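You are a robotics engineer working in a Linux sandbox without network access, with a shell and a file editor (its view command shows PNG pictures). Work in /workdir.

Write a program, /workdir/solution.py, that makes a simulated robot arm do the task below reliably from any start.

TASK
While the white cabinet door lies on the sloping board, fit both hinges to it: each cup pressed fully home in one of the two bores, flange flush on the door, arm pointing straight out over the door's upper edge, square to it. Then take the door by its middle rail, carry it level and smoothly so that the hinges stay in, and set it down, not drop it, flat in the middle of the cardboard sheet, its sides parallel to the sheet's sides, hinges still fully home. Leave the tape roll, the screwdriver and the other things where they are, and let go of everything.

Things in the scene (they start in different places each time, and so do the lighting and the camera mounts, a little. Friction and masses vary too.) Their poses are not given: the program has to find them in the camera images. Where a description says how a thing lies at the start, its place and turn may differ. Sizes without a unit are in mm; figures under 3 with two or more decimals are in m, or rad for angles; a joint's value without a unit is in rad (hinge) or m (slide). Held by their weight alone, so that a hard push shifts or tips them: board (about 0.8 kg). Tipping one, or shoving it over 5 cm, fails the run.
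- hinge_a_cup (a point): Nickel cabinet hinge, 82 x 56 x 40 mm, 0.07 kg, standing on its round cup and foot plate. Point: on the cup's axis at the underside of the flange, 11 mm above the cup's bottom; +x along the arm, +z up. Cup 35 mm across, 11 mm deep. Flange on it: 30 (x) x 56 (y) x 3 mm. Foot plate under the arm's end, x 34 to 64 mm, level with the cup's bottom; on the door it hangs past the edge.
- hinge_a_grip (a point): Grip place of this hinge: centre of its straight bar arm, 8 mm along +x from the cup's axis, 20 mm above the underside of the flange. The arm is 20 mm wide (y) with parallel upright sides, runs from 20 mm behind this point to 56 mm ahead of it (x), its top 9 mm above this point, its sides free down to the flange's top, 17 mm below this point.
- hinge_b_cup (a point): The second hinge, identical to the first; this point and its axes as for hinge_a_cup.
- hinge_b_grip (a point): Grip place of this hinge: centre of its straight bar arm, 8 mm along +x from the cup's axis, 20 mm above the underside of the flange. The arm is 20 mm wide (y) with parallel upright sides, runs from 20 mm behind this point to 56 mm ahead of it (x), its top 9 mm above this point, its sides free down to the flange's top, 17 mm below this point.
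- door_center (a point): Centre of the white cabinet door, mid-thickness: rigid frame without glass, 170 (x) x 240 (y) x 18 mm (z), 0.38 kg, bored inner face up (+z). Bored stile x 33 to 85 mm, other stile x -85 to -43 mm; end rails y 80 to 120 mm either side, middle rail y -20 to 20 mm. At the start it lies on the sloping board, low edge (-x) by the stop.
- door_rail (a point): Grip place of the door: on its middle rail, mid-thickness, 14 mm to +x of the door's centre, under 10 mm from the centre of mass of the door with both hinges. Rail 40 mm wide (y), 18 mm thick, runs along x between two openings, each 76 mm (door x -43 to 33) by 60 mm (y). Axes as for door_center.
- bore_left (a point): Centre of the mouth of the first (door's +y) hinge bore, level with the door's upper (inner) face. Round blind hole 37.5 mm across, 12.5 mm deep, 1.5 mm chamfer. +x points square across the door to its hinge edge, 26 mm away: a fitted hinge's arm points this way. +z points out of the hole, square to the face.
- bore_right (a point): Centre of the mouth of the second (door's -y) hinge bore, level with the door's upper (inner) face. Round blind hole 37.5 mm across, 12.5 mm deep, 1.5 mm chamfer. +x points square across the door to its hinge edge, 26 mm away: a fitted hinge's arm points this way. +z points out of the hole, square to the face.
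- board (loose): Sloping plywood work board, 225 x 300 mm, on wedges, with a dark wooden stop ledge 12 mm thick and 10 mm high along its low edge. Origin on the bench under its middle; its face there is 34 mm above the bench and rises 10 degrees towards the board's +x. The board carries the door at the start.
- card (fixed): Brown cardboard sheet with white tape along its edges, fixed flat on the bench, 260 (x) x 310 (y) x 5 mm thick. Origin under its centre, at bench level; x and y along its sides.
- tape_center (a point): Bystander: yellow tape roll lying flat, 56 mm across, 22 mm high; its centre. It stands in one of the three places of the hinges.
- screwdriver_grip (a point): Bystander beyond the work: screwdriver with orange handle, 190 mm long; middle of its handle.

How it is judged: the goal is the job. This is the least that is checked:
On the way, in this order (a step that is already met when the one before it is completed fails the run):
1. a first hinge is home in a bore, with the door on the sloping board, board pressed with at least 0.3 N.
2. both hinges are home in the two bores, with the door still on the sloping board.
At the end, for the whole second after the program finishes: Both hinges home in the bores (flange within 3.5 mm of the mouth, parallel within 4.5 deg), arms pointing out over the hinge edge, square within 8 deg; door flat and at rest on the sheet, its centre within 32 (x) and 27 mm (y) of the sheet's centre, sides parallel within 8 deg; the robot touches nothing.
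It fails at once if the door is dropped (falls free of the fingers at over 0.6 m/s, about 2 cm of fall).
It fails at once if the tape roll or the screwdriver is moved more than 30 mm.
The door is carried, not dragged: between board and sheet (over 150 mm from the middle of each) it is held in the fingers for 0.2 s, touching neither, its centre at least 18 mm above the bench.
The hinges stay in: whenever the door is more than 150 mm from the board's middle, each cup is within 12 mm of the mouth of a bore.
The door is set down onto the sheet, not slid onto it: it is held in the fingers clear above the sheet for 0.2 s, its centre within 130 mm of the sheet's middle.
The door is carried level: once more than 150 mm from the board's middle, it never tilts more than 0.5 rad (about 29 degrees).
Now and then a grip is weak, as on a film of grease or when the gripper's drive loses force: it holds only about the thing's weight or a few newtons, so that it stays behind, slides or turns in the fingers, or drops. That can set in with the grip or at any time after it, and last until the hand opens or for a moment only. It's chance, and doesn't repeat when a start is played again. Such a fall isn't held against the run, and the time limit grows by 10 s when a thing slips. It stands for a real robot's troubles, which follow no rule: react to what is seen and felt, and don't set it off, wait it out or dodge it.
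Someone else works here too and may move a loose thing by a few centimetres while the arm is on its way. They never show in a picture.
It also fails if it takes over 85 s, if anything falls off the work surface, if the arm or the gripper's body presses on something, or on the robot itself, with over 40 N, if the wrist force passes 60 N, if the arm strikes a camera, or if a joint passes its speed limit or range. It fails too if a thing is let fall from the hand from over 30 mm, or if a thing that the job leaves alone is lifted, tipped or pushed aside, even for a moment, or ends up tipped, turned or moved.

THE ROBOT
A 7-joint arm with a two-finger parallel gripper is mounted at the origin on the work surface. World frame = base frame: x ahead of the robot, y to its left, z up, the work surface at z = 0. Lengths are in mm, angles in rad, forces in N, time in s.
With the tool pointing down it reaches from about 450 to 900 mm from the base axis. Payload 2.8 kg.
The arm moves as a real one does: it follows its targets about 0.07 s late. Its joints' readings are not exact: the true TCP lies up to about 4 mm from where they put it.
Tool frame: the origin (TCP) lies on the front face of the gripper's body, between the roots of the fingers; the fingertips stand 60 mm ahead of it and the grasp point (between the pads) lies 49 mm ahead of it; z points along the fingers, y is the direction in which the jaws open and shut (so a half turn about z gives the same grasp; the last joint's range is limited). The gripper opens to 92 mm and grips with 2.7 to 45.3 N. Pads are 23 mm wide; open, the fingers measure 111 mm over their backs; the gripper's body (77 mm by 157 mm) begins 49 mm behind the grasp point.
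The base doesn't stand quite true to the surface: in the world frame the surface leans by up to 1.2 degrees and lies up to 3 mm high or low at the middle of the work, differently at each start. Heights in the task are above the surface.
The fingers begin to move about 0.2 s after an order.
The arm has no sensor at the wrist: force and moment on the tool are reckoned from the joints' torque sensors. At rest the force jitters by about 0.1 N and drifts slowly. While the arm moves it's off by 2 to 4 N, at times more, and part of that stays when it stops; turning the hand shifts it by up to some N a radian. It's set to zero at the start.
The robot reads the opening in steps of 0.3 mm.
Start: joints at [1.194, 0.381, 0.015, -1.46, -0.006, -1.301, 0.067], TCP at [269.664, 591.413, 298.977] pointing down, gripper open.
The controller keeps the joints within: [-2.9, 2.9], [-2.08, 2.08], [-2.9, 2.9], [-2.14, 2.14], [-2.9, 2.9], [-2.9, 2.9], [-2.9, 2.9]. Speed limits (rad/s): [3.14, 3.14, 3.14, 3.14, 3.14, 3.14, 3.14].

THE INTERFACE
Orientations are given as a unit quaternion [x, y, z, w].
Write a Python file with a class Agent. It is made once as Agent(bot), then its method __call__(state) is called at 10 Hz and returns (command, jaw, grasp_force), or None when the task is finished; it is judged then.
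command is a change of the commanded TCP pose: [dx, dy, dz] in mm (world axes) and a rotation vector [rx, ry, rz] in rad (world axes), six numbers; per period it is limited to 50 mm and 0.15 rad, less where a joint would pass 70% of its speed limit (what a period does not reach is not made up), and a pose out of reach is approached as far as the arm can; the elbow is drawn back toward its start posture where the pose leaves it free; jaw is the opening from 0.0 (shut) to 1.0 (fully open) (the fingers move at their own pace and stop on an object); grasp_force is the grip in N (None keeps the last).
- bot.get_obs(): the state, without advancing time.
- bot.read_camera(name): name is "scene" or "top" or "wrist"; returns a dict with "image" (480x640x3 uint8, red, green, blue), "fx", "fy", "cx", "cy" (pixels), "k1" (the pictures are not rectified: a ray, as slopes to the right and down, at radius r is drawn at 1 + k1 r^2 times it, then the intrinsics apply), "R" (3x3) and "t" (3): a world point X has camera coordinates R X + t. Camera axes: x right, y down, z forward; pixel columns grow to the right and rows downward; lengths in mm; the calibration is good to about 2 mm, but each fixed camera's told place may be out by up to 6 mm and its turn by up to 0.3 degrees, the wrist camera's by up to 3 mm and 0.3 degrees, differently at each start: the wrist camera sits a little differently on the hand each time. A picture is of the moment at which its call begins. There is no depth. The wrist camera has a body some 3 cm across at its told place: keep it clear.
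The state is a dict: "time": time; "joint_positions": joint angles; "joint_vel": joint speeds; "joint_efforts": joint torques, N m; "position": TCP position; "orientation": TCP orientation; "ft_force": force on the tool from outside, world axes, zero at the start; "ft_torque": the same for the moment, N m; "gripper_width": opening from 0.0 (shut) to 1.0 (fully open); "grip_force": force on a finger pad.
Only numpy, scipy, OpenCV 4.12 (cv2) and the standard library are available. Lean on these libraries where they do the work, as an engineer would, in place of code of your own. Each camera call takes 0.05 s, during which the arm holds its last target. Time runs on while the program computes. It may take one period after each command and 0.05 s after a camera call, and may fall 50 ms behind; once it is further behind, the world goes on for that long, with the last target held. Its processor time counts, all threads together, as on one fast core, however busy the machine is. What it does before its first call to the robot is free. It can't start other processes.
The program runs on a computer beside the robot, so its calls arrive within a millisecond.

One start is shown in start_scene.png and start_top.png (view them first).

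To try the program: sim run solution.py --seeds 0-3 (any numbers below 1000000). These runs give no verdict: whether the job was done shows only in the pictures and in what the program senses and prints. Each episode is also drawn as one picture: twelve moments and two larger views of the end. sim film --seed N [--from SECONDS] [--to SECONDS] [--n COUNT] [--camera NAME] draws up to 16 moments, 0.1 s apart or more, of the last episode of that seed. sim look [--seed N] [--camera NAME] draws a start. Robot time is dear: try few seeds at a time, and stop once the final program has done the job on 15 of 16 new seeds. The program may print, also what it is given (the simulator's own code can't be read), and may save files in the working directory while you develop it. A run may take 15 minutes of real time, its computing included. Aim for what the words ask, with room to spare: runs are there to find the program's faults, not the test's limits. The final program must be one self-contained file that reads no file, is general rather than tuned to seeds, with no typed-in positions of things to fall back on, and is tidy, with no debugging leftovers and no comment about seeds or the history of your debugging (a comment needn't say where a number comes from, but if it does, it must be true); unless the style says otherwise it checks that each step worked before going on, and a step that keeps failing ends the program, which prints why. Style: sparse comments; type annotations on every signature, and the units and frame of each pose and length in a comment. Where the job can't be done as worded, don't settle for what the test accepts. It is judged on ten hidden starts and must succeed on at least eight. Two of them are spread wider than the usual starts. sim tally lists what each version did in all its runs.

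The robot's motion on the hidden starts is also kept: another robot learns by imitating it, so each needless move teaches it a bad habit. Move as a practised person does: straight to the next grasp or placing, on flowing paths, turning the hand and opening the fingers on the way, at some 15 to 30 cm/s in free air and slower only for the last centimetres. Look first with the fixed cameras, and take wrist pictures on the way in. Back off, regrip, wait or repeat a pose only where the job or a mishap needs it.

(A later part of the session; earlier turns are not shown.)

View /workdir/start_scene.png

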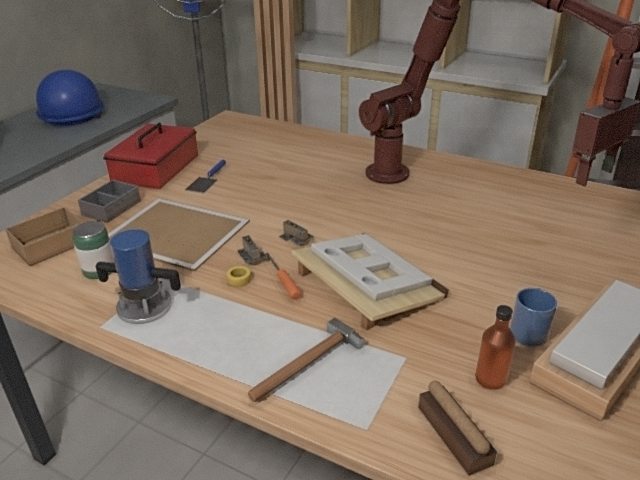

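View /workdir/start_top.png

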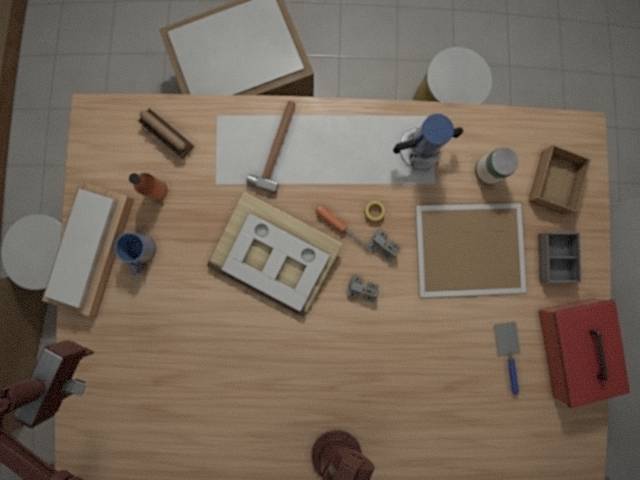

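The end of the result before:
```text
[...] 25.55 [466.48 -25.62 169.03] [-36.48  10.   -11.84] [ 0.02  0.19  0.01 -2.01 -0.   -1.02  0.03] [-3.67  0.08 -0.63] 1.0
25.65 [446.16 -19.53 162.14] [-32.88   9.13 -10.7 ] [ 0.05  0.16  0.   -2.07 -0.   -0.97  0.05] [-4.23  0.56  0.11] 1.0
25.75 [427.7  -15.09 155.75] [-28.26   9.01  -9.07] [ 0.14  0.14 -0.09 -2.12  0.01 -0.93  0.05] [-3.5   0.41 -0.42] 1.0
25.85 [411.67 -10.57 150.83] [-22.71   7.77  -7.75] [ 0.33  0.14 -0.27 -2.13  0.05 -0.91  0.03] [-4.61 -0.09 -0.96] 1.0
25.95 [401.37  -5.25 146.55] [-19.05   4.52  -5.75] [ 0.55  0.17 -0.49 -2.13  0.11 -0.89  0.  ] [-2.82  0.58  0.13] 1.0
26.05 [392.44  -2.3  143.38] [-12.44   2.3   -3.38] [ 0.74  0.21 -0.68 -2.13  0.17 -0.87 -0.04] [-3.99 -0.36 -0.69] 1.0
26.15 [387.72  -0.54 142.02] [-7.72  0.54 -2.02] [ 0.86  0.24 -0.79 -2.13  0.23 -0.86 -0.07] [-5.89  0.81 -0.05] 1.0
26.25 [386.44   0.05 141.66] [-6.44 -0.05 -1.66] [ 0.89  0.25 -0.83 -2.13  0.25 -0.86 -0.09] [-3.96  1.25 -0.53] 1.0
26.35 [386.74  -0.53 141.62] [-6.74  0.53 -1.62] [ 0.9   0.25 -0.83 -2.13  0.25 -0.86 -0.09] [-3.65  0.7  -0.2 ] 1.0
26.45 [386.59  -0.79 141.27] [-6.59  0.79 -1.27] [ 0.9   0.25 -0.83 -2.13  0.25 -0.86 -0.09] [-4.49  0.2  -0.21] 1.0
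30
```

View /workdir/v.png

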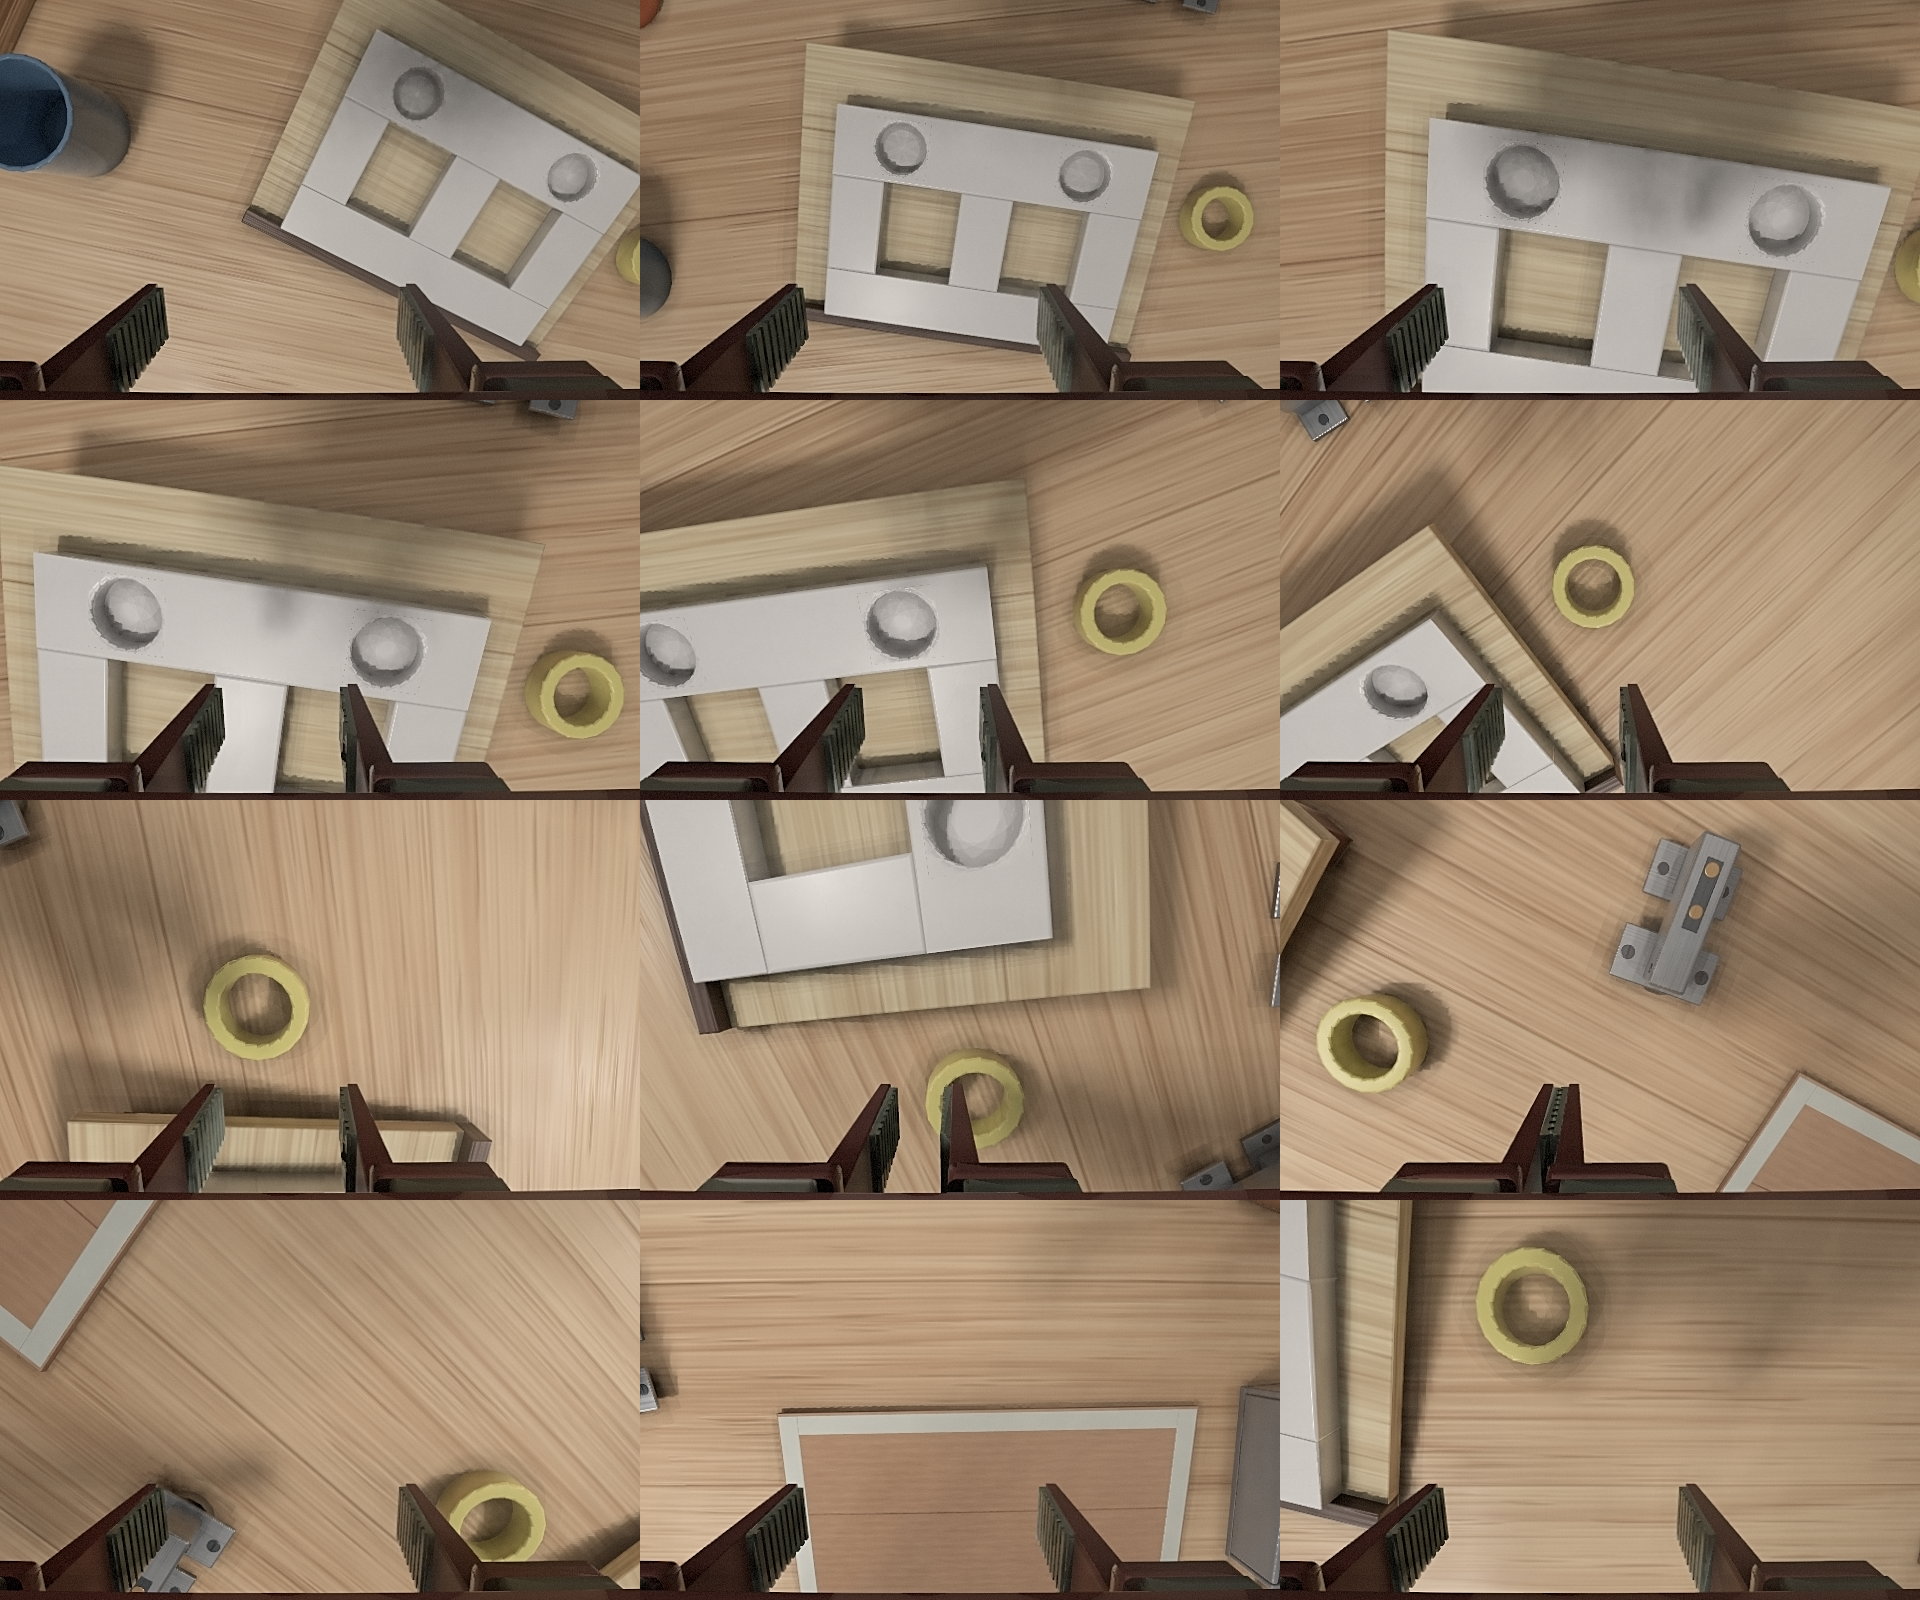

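```bash
cd /workdir; cat > kin.py <<'E'
import pickle,numpy as np,cv2
from scipy.spatial.transform import Rotation as Rot
from scipy.optimize import least_squares
np.set_printoptions(precision=3,suppress=True,linewidth=190)
log,pics=pickle.load(open('d/p2.pkl','rb'))
Q=np.array([s['joint_positions'] for s in log]);P=np.array([s['position'] for s in log]);O=Rot.from_quat([s['orientation'] for s in log])
import itertools
def fk(Q,x,sg):
    R=Rot.identity(len(Q));p=np.zeros((len(Q),3))
    for i in range(7):
        p=p+R.apply(x[3*i:3*i+3]); ax=np.array([0,0,1.]) if i%2==0 else np.array([0,1.,0])
        R=R*Rot.from_rotvec(Q[:,i:i+1]*ax*sg[i])
    return p+R.apply(x[21:24]),R
best=[]
for s in itertools.product([1,-1],repeat=6):
    sg=(1,)+s; _,R=fk(Q,np.zeros(24),sg); d=R.inv()*O; best.append(((d*d.mean().inv()).magnitude().max(),sg,d.mean().as_rotvec()))
best.sort(key=lambda a:a[0]);print(best[:2]);sg=best[0][1]
idx=[2,8,9,14,15,23, 3,6,12,18,10,16,22,21]
def f(y):
    x=np.zeros(24);x[idx]=y;return np.r_[(fk(Q,x,sg)[0]-P).ravel(),1e-3*y[6:]]
r=least_squares(f,np.zeros(len(idx)));print(dict(zip(idx,r.x.round(2))),abs(r.fun).max())
print(Q.min(0),Q.max(0))
for s in log[110:215:3]: print(round(s['time'],2),s['joint_positions'],s['position']-s['cmd'][0],(Rot.from_quat(s['orientation'])*Rot.from_quat(s['cmd'][1]).inv()).as_rotvec(),s['ft_force'],s['ft_torque'])
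a=pics[25]['image'][10:230,290:490,::-1];cv2.imwrite('v.png',cv2.resize(a,None,fx=5,fy=5,interpolation=cv2.INTER_CUBIC))
E
python3 kin.py
```

View /workdir/v.png

View /workdir/pics/film_17_1.png

```text
[(np.float64(5.957395347901088e-16), (1, 1, 1, -1, 1, -1, 1), array([0.   , 0.   , 3.142])), (np.float64(0.527691562878161), (1, 1, 1, -1, -1, -1, 1), array([-0.09 , -0.003, -3.063]))]
{2: np.float64(230.83), 8: np.float64(515.33), 9: np.float64(-19.61), 14: np.float64(480.86), 15: np.float64(-52.84), 23: np.float64(247.22), 3: np.float64(12.85), 6: np.float64(0.21), 12: np.float64(97.88), 18: np.float64(-8.52), 10: np.float64(0.09), 16: np.float64(-37.29), 22: np.float64(-7.87), 21: np.float64(-4.72)} 21.770483398183558
[-0.522  0.135 -0.833 -2.134 -0.1   -1.63  -1.027] [ 1.196  0.663  0.141 -1.153  0.308 -0.792  2.096]
12.2 [ 0.43   0.228 -0.253 -2.063  0.07  -0.863  0.046] [ 2.507 -1.488 -1.108] [-0.005  0.002 -0.225] [-4.516  0.479  0.546] [ 0.004  0.066 -0.056]
12.5 [ 0.382  0.216 -0.201 -2.072  0.052 -0.861 -0.344] [ 2.546 -1.492 -1.085] [-0.004  0.001 -0.196] [-2.731  0.241  1.31 ] [ 0.031 -0.032  0.041]
12.8 [ 0.344  0.208 -0.159 -2.079  0.039 -0.859 -0.675] [ 2.529 -1.452 -1.119] [-0.003  0.    -0.148] [-0.944  0.391 -0.107] [0.013 0.05  0.053]
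13.1 [ 0.318  0.202 -0.131 -2.083  0.032 -0.858 -0.913] [ 2.516 -1.477 -1.132] [-0.002 -0.    -0.081] [-0.478  0.858  0.217] [0.045 0.021 0.064]
13.4 [ 0.306  0.199 -0.118 -2.085  0.028 -0.858 -1.022] [ 2.555 -1.425 -0.974] [-0.002 -0.    -0.007] [0.884 0.17  1.164] [ 0.092 -0.066 -0.074]
13.7 [ 0.304  0.197 -0.116 -2.086  0.027 -0.858 -1.027] [ 2.848 -1.496  0.05 ] [-0.002 -0.003 -0.   ] [0.793 1.405 0.165] [ 0.063 -0.012 -0.011]
14.05 [ 0.299  0.197 -0.118 -2.085  0.027 -0.859 -1.017] [-3.186  9.744 -0.704] [-0.002 -0.003  0.056] [0.343 1.447 0.859] [ 0.108 -0.025  0.017]
14.35 [ 0.269  0.219 -0.151 -2.054  0.04  -0.868 -0.957] [-6.446 18.357 -1.025] [-0.002 -0.003  0.1  ] [-0.24   1.277  0.188] [0.055 0.023 0.068]
14.65 [ 0.223  0.257 -0.197 -2.004  0.061 -0.884 -0.86 ] [-7.233 20.212 -1.384] [-0.003 -0.002  0.108] [-1.347  0.582 -0.172] [0.025 0.065 0.094]
14.95 [ 0.176  0.3   -0.239 -1.946  0.085 -0.904 -0.758] [-5.013 14.862 -1.082] [-0.003 -0.002  0.08 ] [-1.617  0.051 -0.188] [0.    0.071 0.046]
15.25 [ 0.138  0.331 -0.26  -1.903  0.101 -0.918 -0.689] [ 0.454  1.857 -0.179] [-0.003 -0.002  0.019] [-2.343  0.49  -1.239] [-0.019  0.159  0.074]
15.55 [ 0.126  0.335 -0.256 -1.896  0.101 -0.922 -0.672] [ 2.709 -2.278  0.016] [-0.003 -0.001 -0.005] [-3.21   0.055 -0.401] [0.006 0.149 0.042]
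15.9 [ 0.118  0.333 -0.244 -1.896  0.095 -0.922 -0.664] [ 3.91  -1.445  0.595] [-0.003 -0.002  0.031] [-4.257  0.241 -1.269] [-0.012  0.237  0.083]
16.2 [ 0.121  0.333 -0.248 -1.897  0.097 -0.92  -0.571] [ 3.36  -1.595  1.95 ] [-0.004 -0.002  0.114] [-3.915 -0.191  0.478] [0.004 0.064 0.003]
16.5 [ 0.145  0.341 -0.277 -1.897  0.111 -0.919 -0.348] [ 1.5   -1.69   1.845] [-0.003  0.     0.172] [-4.166  0.441  0.063] [ 0.015  0.114 -0.009]
16.8 [ 0.182  0.356 -0.322 -1.89   0.136 -0.918 -0.033] [ 1.451 -1.685  2.084] [-0.002  0.002  0.213] [-6.437  0.75   1.311] [-0.034  0.067 -0.184]
17.1 [ 0.226  0.377 -0.377 -1.882  0.169 -0.916  0.34 ] [ 1.446 -1.611  2.114] [-0.001  0.003  0.235] [-7.135  3.2    0.236] [ 0.051  0.178 -0.268]
17.4 [ 0.272  0.4   -0.435 -1.874  0.207 -0.916  0.74 ] [ 1.418 -1.562  2.073] [0.    0.004 0.237] [-7.611  3.714  1.022] [ 0.011  0.181 -0.505]
17.7 [ 0.313  0.423 -0.489 -1.867  0.246 -0.916  1.139] [ 1.493 -1.325  1.878] [0.002 0.004 0.218] [-7.394  7.133 -0.059] [ 0.167  0.207 -0.675]
18.0 [ 0.346  0.443 -0.531 -1.861  0.28  -0.916  1.5  ] [ 1.561 -0.58   1.541] [0.003 0.004 0.184] [-5.644  7.314  0.936] [ 0.107  0.206 -0.697]
18.3 [ 0.366  0.457 -0.556 -1.858  0.303 -0.915  1.795] [1.754 0.464 1.146] [0.004 0.004 0.131] [-4.384  7.844  0.603] [ 0.154  0.182 -0.707]
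18.6 [ 0.368  0.46  -0.56  -1.858  0.308 -0.912  1.996] [2.098 0.222 1.057] [0.004 0.002 0.057] [-3.97   8.717  0.375] [ 0.194  0.156 -0.773]
18.9 [ 0.349  0.454 -0.536 -1.859  0.291 -0.908  2.075] [ 3.624 -0.26   0.423] [0.003 0.002 0.001] [-3.81   8.043  0.618] [ 0.176  0.171 -0.73 ]
19.2 [ 0.319  0.44  -0.5   -1.866  0.266 -0.904  2.095] [ 2.871 -0.245 -0.012] [ 0.003  0.002 -0.013] [-3.781  7.997  0.682] [ 0.168  0.174 -0.723]
19.55 [ 0.272  0.425 -0.455 -1.868  0.236 -0.904  2.042] [ 0.712  8.989 -3.238] [ 0.002  0.003 -0.102] [-3.473  9.672  0.209] [ 0.226  0.147 -0.801]
19.85 [ 0.171  0.408 -0.384 -1.858  0.19  -0.918  1.814] [-2.121 16.494 -6.418] [ 0.002  0.006 -0.174] [-4.221  8.413 -1.148] [ 0.267  0.062 -0.725]
20.15 [ 0.034  0.395 -0.295 -1.829  0.139 -0.944  1.452] [-2.845 21.137 -7.773] [ 0.001  0.007 -0.219] [-6.     7.209 -0.603] [ 0.212  0.147 -0.701]
20.45 [-0.115  0.392 -0.202 -1.787  0.091 -0.978  1.011] [-3.13  22.959 -8.205] [-0.     0.006 -0.236] [-7.135  6.007 -0.474] [ 0.165  0.206 -0.618]
20.75 [-0.258  0.396 -0.114 -1.733  0.049 -1.017  0.544] [-3.181 20.901 -5.776] [-0.002  0.002 -0.225] [-7.781  3.701  0.033] [ 0.071  0.202 -0.491]
21.05 [-0.38   0.412 -0.038 -1.675  0.014 -1.055  0.116] [-3.149 16.188 -4.578] [-0.003  0.001 -0.19 ] [-6.246  1.813 -0.361] [ 0.067  0.2   -0.273]
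21.35 [-0.469  0.43   0.019 -1.623 -0.013 -1.088 -0.224] [-2.171  9.536 -2.685] [-0.004  0.    -0.126] [-6.114  0.82  -0.59 ] [ 0.034  0.207 -0.184]
21.65 [-0.517  0.443  0.049 -1.59  -0.028 -1.108 -0.424] [-0.739  0.004 -0.032] [-0.004 -0.    -0.035] [-5.492  1.168 -0.062] [ 0.02   0.151 -0.055]
21.95 [-0.521  0.448  0.052 -1.58  -0.029 -1.113 -0.458] [ 1.683 -2.564  0.529] [-0.004  0.    -0.002] [-5.838  0.195 -0.659] [ 0.023  0.197 -0.132]
22.3 [-0.512  0.451  0.046 -1.577 -0.027 -1.115 -0.457] [ -3.744 -12.082  -1.986] [-0.003 -0.012 -0.002] [-5.517  0.047  0.422] [-0.022  0.127 -0.111]
22.6 [-0.456  0.462  0.05  -1.547 -0.045 -1.169 -0.389] [-16.229 -32.728  -6.068] [-0.004 -0.038 -0.004] [-6.024  0.472 -0.751] [ 0.019  0.235 -0.102]
```

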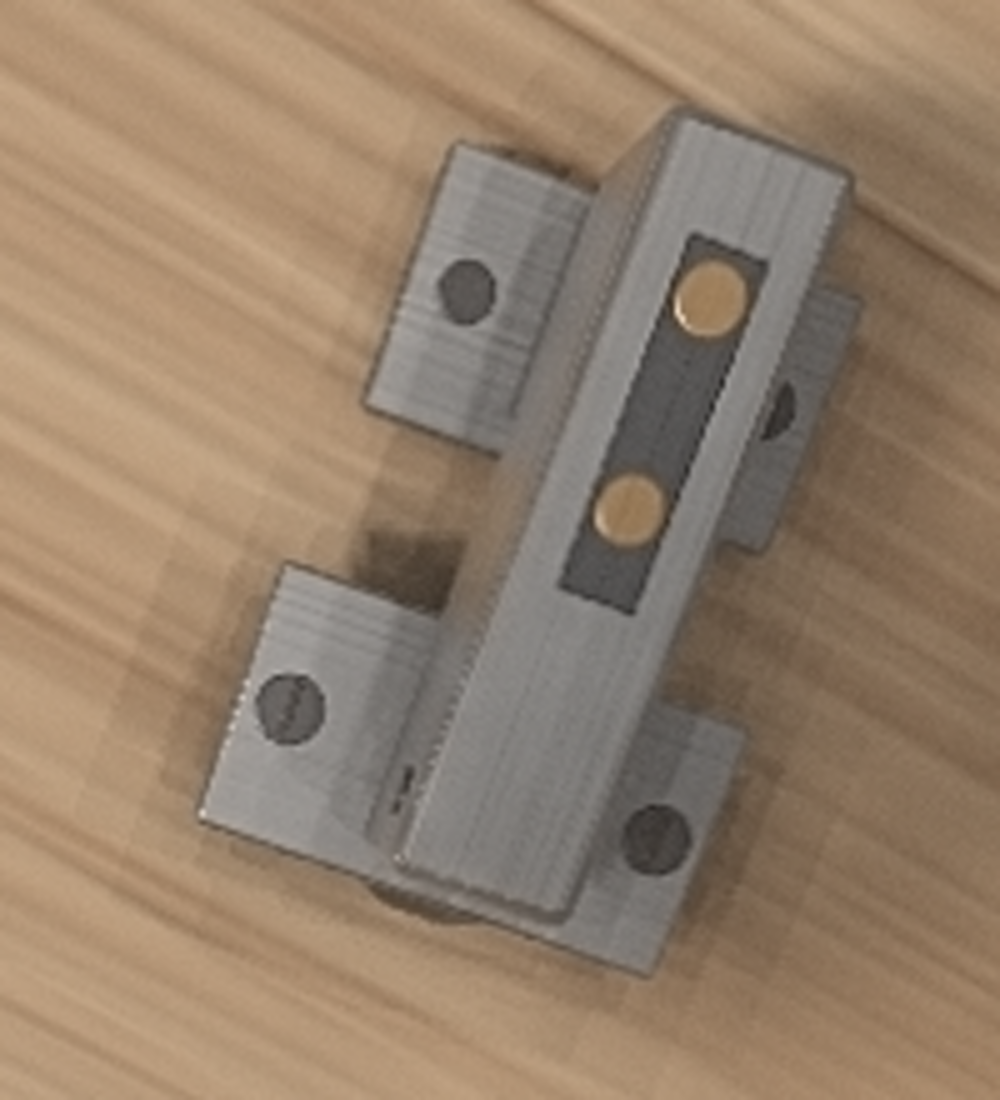

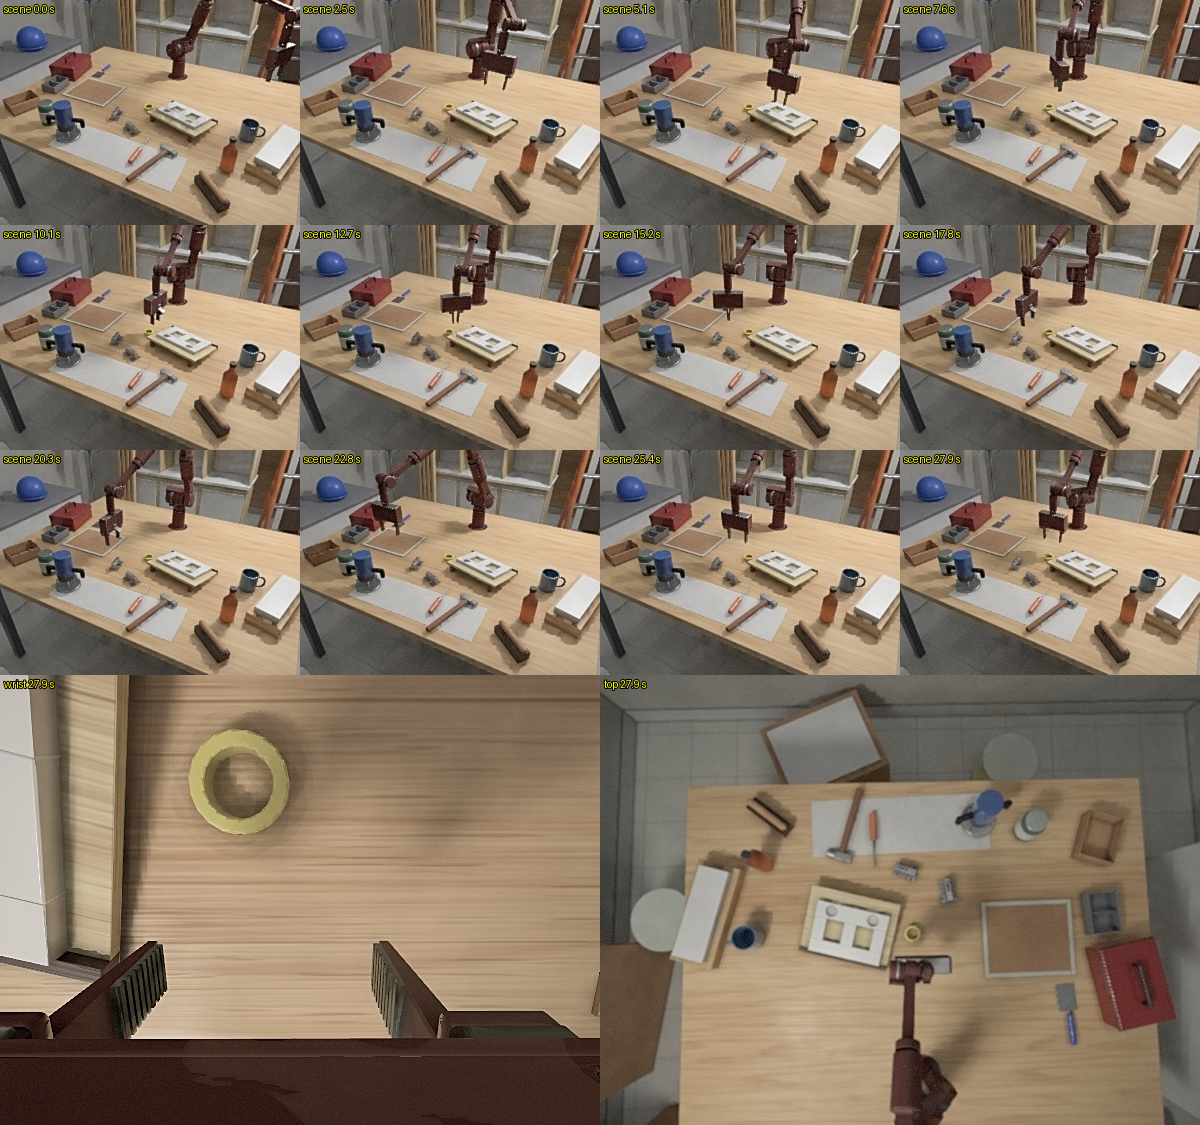

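```bash
cd /workdir; sed -i 's/^idx=.*/idx=[2,3,4,8,6,7,9,10,14,12,13,15,16,23,18,19,21,22]/; s/^for s in log\[110.*//' kin.py; python3 kin.py
cat > a.py <<'E'
import pickle,numpy as np,cv2
ims=[]
for k in range(16):
    d=pickle.load(open(f'd/s{k}.pkl','rb'))
    ims.append(cv2.resize(d['wrist']['image'][270:410,90:450,::-1],None,fx=1.5,fy=1.5,interpolation=cv2.INTER_CUBIC))
cv2.imwrite('v.png',np.vstack([np.hstack(ims[i:i+3]) for i in range(0,15,3)]))
E
python3 a.py
```

View /workdir/v.png

```text
[(np.float64(5.957395347901088e-16), (1, 1, 1, -1, 1, -1, 1), array([0.   , 0.   , 3.142])), (np.float64(0.527691562878161), (1, 1, 1, -1, -1, -1, 1), array([-0.09 , -0.003, -3.063]))]
{2: np.float64(210.55), 3: np.float64(0.0), 4: np.float64(31.39), 8: np.float64(487.67), 6: np.float64(-0.0), 7: np.float64(35.7), 9: np.float64(0.0), 10: np.float64(-33.94), 14: np.float64(483.84), 12: np.float64(-0.0), 13: np.float64(-33.94), 15: np.float64(0.0), 16: np.float64(-19.99), 23: np.float64(234.87), 18: np.float64(0.0), 19: np.float64(-19.99), 21: np.float64(0.0), 22: np.float64(0.0)} 0.4838396606004983
[-0.522  0.135 -0.833 -2.134 -0.1   -1.63  -1.027] [ 1.196  0.663  0.141 -1.153  0.308 -0.792  2.096]
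```

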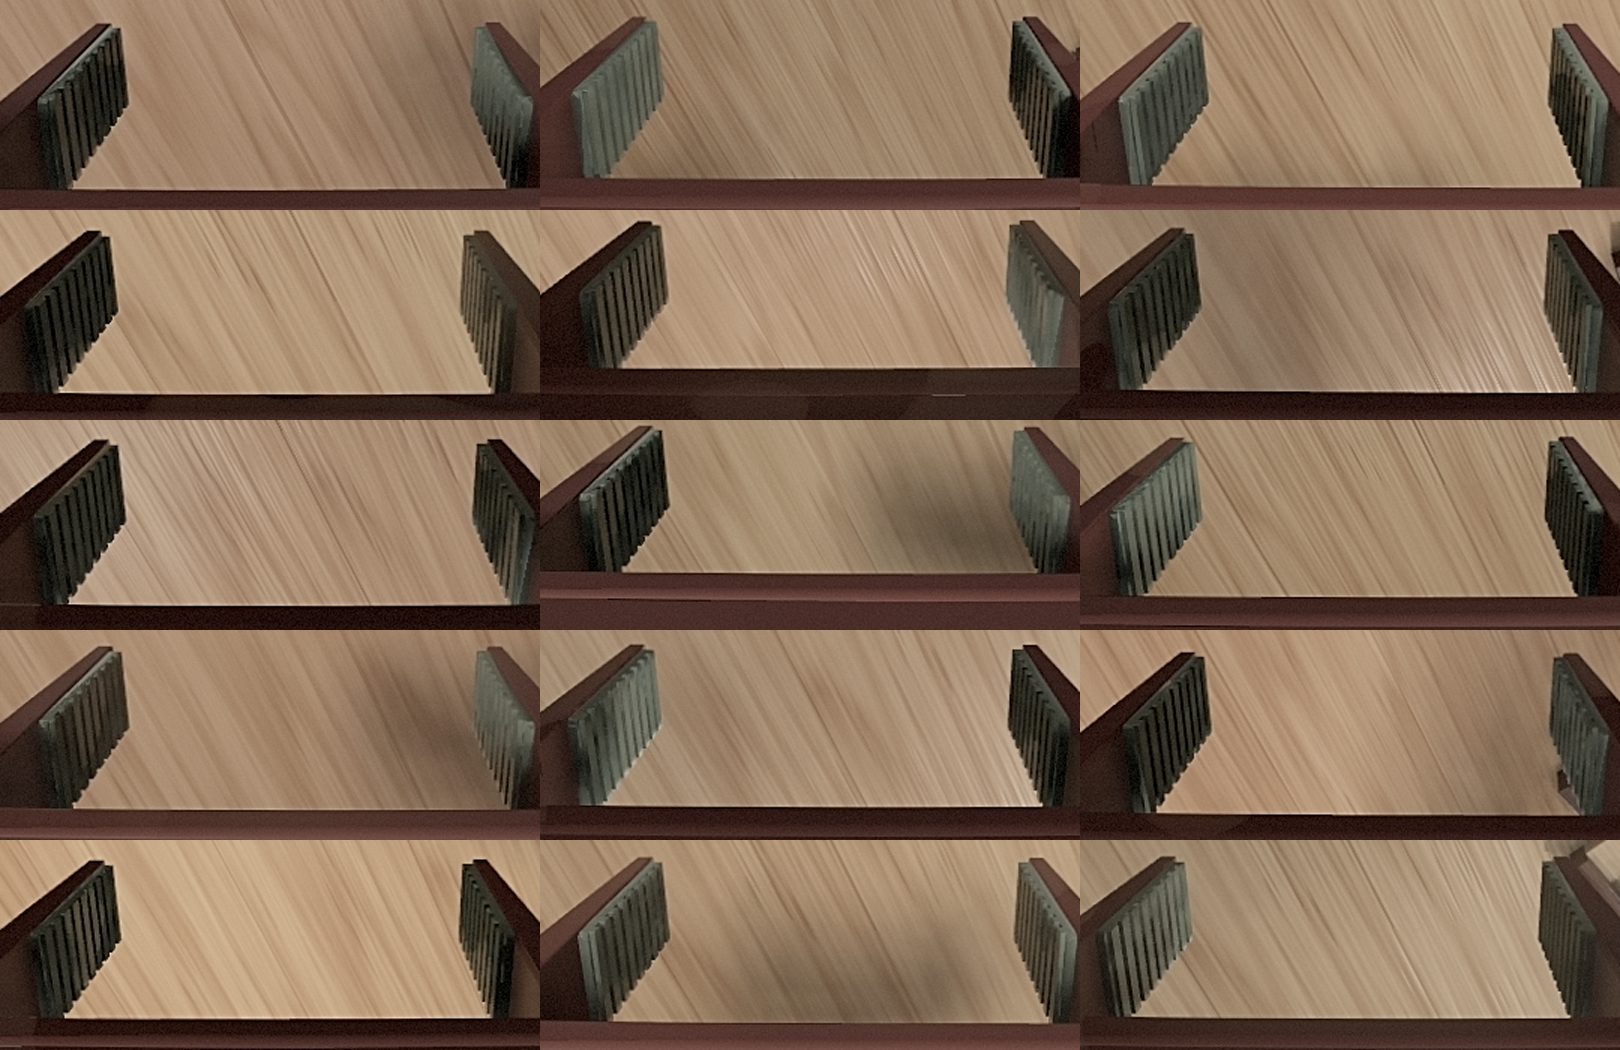

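```bash
cd /workdir; time sim look --seed 100 --camera top; ls pics; python3 -c "
import cv2,glob
for f in glob.glob('pics/*'): print(f,cv2.imread(f).shape)"
cat > a.py <<'E'
import pickle,numpy as np,cv2
ims=[]
for k in range(16):
    d=pickle.load(open(f'd/s{k}.pkl','rb'))
    ims.append(cv2.resize(d['top']['image'][165:315,300:420,::-1],None,fx=3,fy=3,interpolation=cv2.INTER_CUBIC))
cv2.imwrite('v.png',np.vstack([np.hstack(ims[i:i+5]) for i in range(0,15,5)]))
E
python3 a.py
```

View /workdir/v.png

```text
picture: /workdir/pics/look_1.png
film_17_1.png
look_1.png
pics/look_1.png (480, 640, 3)
pics/film_17_1.png (1125, 1200, 3)

real	0m2.253s
user	0m0.029s
sys	0m0.012s
```

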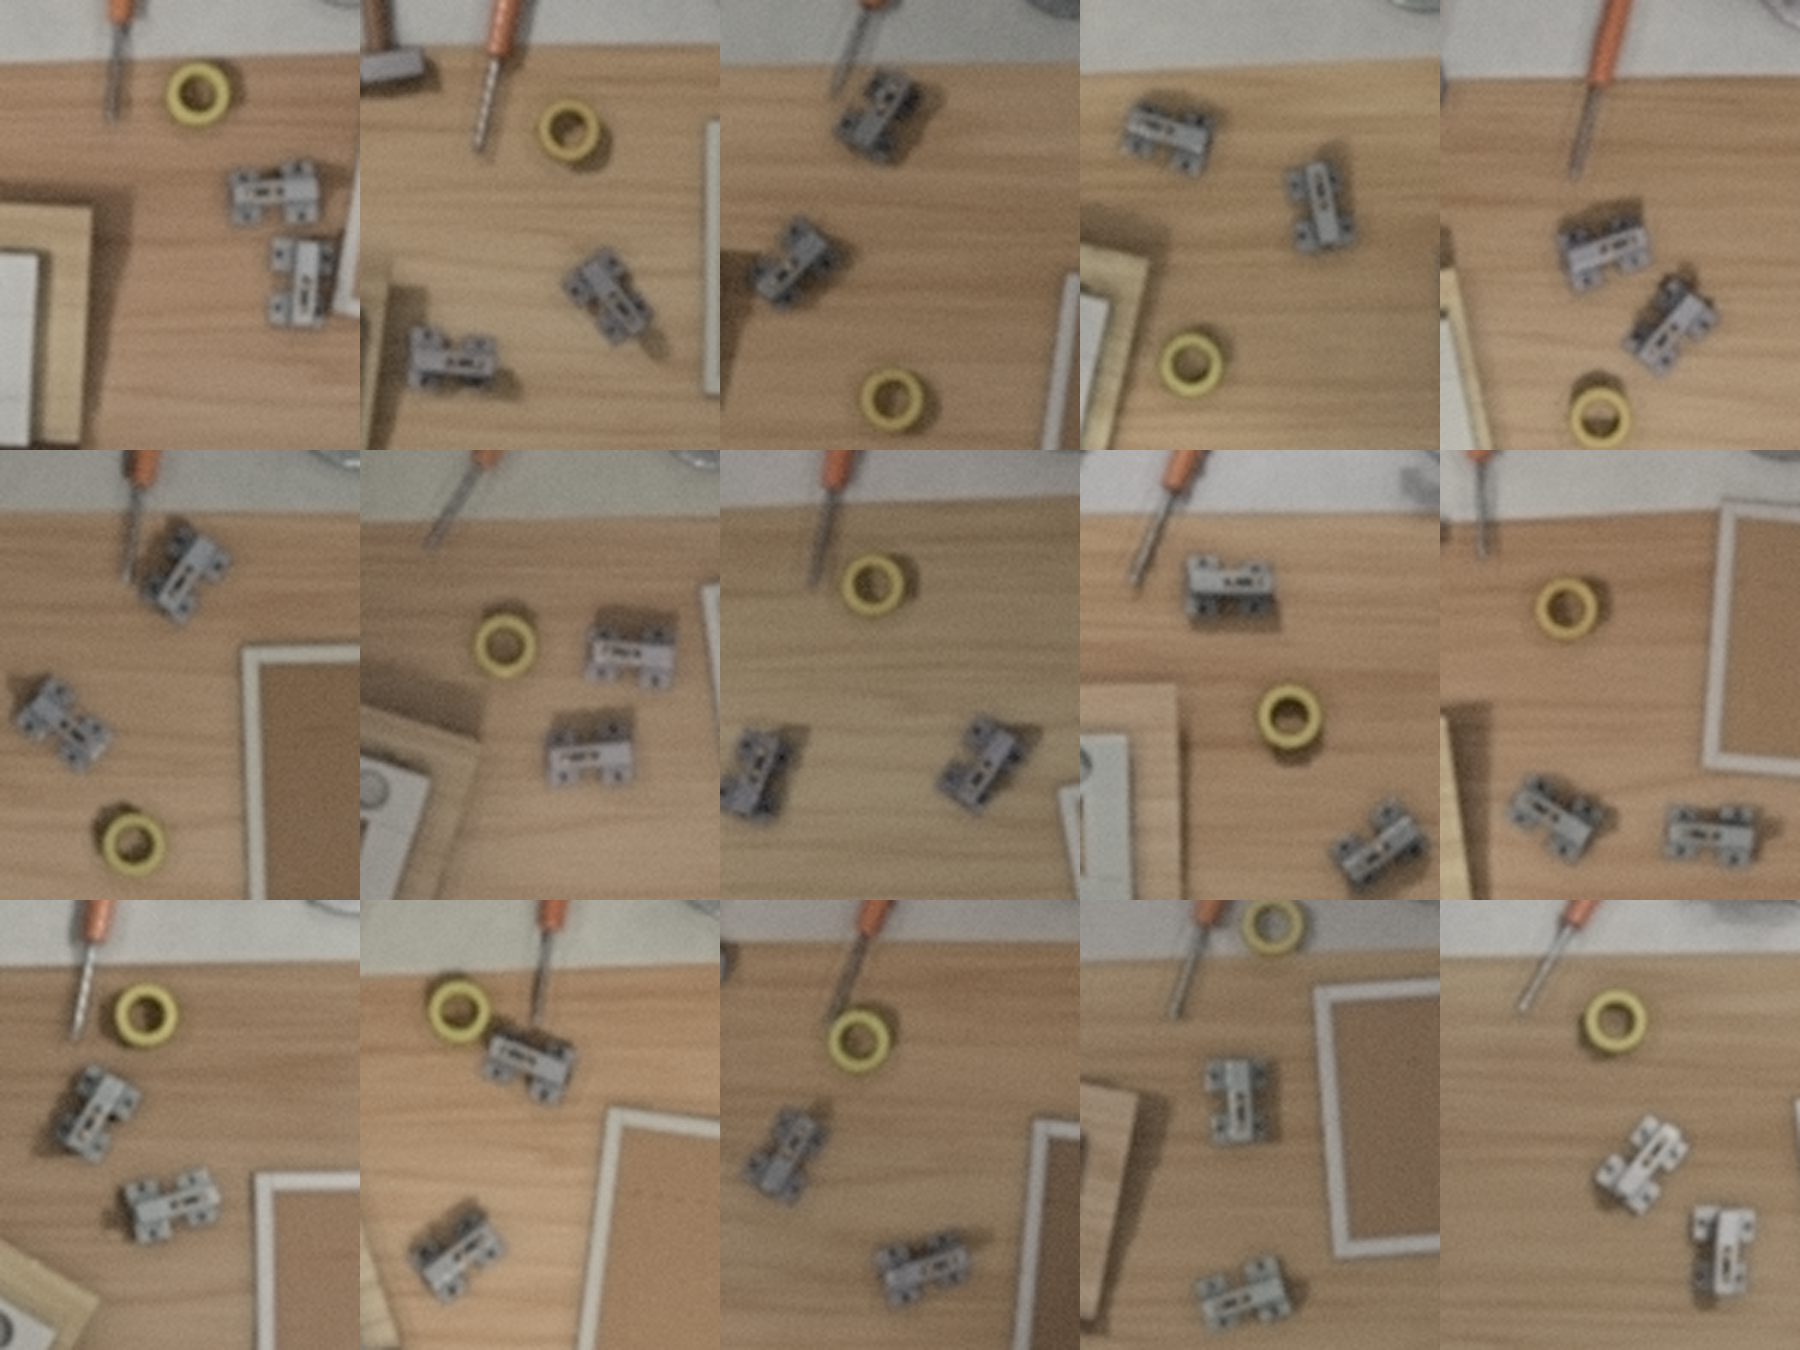

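```bash
cd /workdir; (for s in $(seq 101 160); do sim look --seed $s --camera top; done >/dev/null 2>&1 &) ; cat > a.py <<'E'
import pickle,numpy as np,cv2
np.set_printoptions(precision=2,suppress=True,linewidth=190)
log,pics=pickle.load(open('d/p2.pkl','rb'))
c=pics[25];K=np.array([[c['fx'],0,c['cx']],[0,c['fy'],c['cy']],[0,0,1]]);D=np.array([c['k1'],0,0,0])
px=lambda a:(np.array(a,float)+.5)/5-.5+[290,10]
def bp(uv,z,R,t):
    r=np.c_[cv2.undistortPoints(np.array(uv,float)[:,None],K,D)[:,0],np.ones(len(uv))]@R;o=-R.T@t
    return o+r*((z-o[2])/r[:,2:])
X=np.array([[64,10,29],[64,-10,29],[-12,-10,29],[-12,10,29],[15,28,3],[-15,28,3],[-15,-28,3],[15,-28,3.]])
U=px([(678,106),(856,176),(568,920),(394,862),(286,562),(198,822),(652,977),(748,735)])
_,r,t=cv2.solvePnP(X,U,K,D);R=cv2.Rodrigues(r)[0];t=t[:,0];print(cv2.projectPoints(X,r,t,K,D)[0][:,0]-U, c['R'].T@R, c['R'].T@(t-c['t']))
print('slot',bp(px([(692,232),(770,260),(635,614),(558,588)]),29,R,t))
print('brass',bp(px([(710,299),(630,511),(672,299),(748,299),(594,511),(666,511)]),29.5,R,t))
print('scr',bp(px([(291,710),(657,839),(257,710),(325,710)]),3.3,R,t))
for z in(-8,-7,-6):print('foot',bp(px([(456,142),(364,407),(860,296),(762,553),(467,292),(439,292),(496,292)]),z,R,t))
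c=pics[5]
X=np.array([[85,120,9],[85,-120,9],[33,80,9],[33,20,9],[33,-80,9],[-43,20,9.]])
U=np.array([(150,118),(610,186),(218,228),(330,244),(509,271),(311,366.)])
_,r,t=cv2.solvePnP(X,U,K,D,flags=cv2.SOLVEPNP_IPPE);R=cv2.Rodrigues(r)[0];t=t[:,0];print(cv2.projectPoints(X,r,t,K,D)[0][:,0]-U, c['R'].T@R, c['R'].T@(t-c['t']))
print(bp([(242,181),(506,220)],9,R,t))
cv2.imwrite('v.png',cv2.resize(c['image'][100:400,130:640,::-1],None,fx=3,fy=3,interpolation=cv2.INTER_CUBIC))
E
python3 a.py
```

View /workdir/v.png

```text
[[-1.51 -0.55]
 [ 0.83  0.88]
 [ 1.14  0.84]
 [-0.41 -0.55]
 [ 0.51 -0.04]
 [ 0.04 -0.58]
 [-0.46  0.51]
 [-0.1  -0.54]] [[ 0.98 -0.16  0.07]
 [ 0.16  0.99  0.  ]
 [-0.07  0.01  1.  ]] [ 583.86 -109.66    5.58]
slot [[53.93  3.69 29.  ]
 [54.2  -4.47 29.  ]
 [18.72 -4.42 29.  ]
 [18.46  3.79 29.  ]]
brass [[48.69 -0.17 29.5 ]
 [27.63 -0.15 29.5 ]
 [47.41  3.33 29.5 ]
 [49.97 -3.68 29.5 ]
 [26.42  3.22 29.5 ]
 [28.84 -3.53 29.5 ]]
scr [[ -0.1   22.22   3.3 ]
 [  0.32 -22.58   3.3 ]
 [ -1.38  25.84   3.3 ]
 [  1.17  18.59   3.3 ]]
foot [[ 65.94  25.07  -8.  ]
 [ 35.5   24.9   -8.  ]
 [ 66.64 -25.04  -8.  ]
 [ 36.12 -25.22  -8.  ]
 [ 51.32  18.15  -8.  ]
 [ 50.22  21.18  -8.  ]
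 [ 52.46  15.    -8.  ]]
foot [[ 65.61  25.15  -7.  ]
 [ 35.3   24.98  -7.  ]
 [ 66.3  -24.75  -7.  ]
 [ 35.91 -24.92  -7.  ]
 [ 51.05  18.26  -7.  ]
 [ 49.95  21.28  -7.  ]
 [ 52.18  15.12  -7.  ]]
foot [[ 65.28  25.24  -6.  ]
 [ 35.09  25.07  -6.  ]
 [ 65.97 -24.45  -6.  ]
 [ 35.7  -24.63  -6.  ]
 [ 50.78  18.37  -6.  ]
 [ 49.69  21.38  -6.  ]
 [ 51.91  15.25  -6.  ]]
[[ 348.2   392.68]
 [ -65.79 -112.35]
 [ 192.94  211.41]
 [  86.38  100.37]
 [ -83.21 -110.73]
 [ -26.57  -33.57]] [[-0.12 -0.99  0.07]
 [-0.97  0.1  -0.22]
 [ 0.21 -0.09 -0.97]] [471.95 229.93  57.8 ]
[[-66.56 -68.67   9.  ]
 [ 73.46 -50.7    9.  ]]
```

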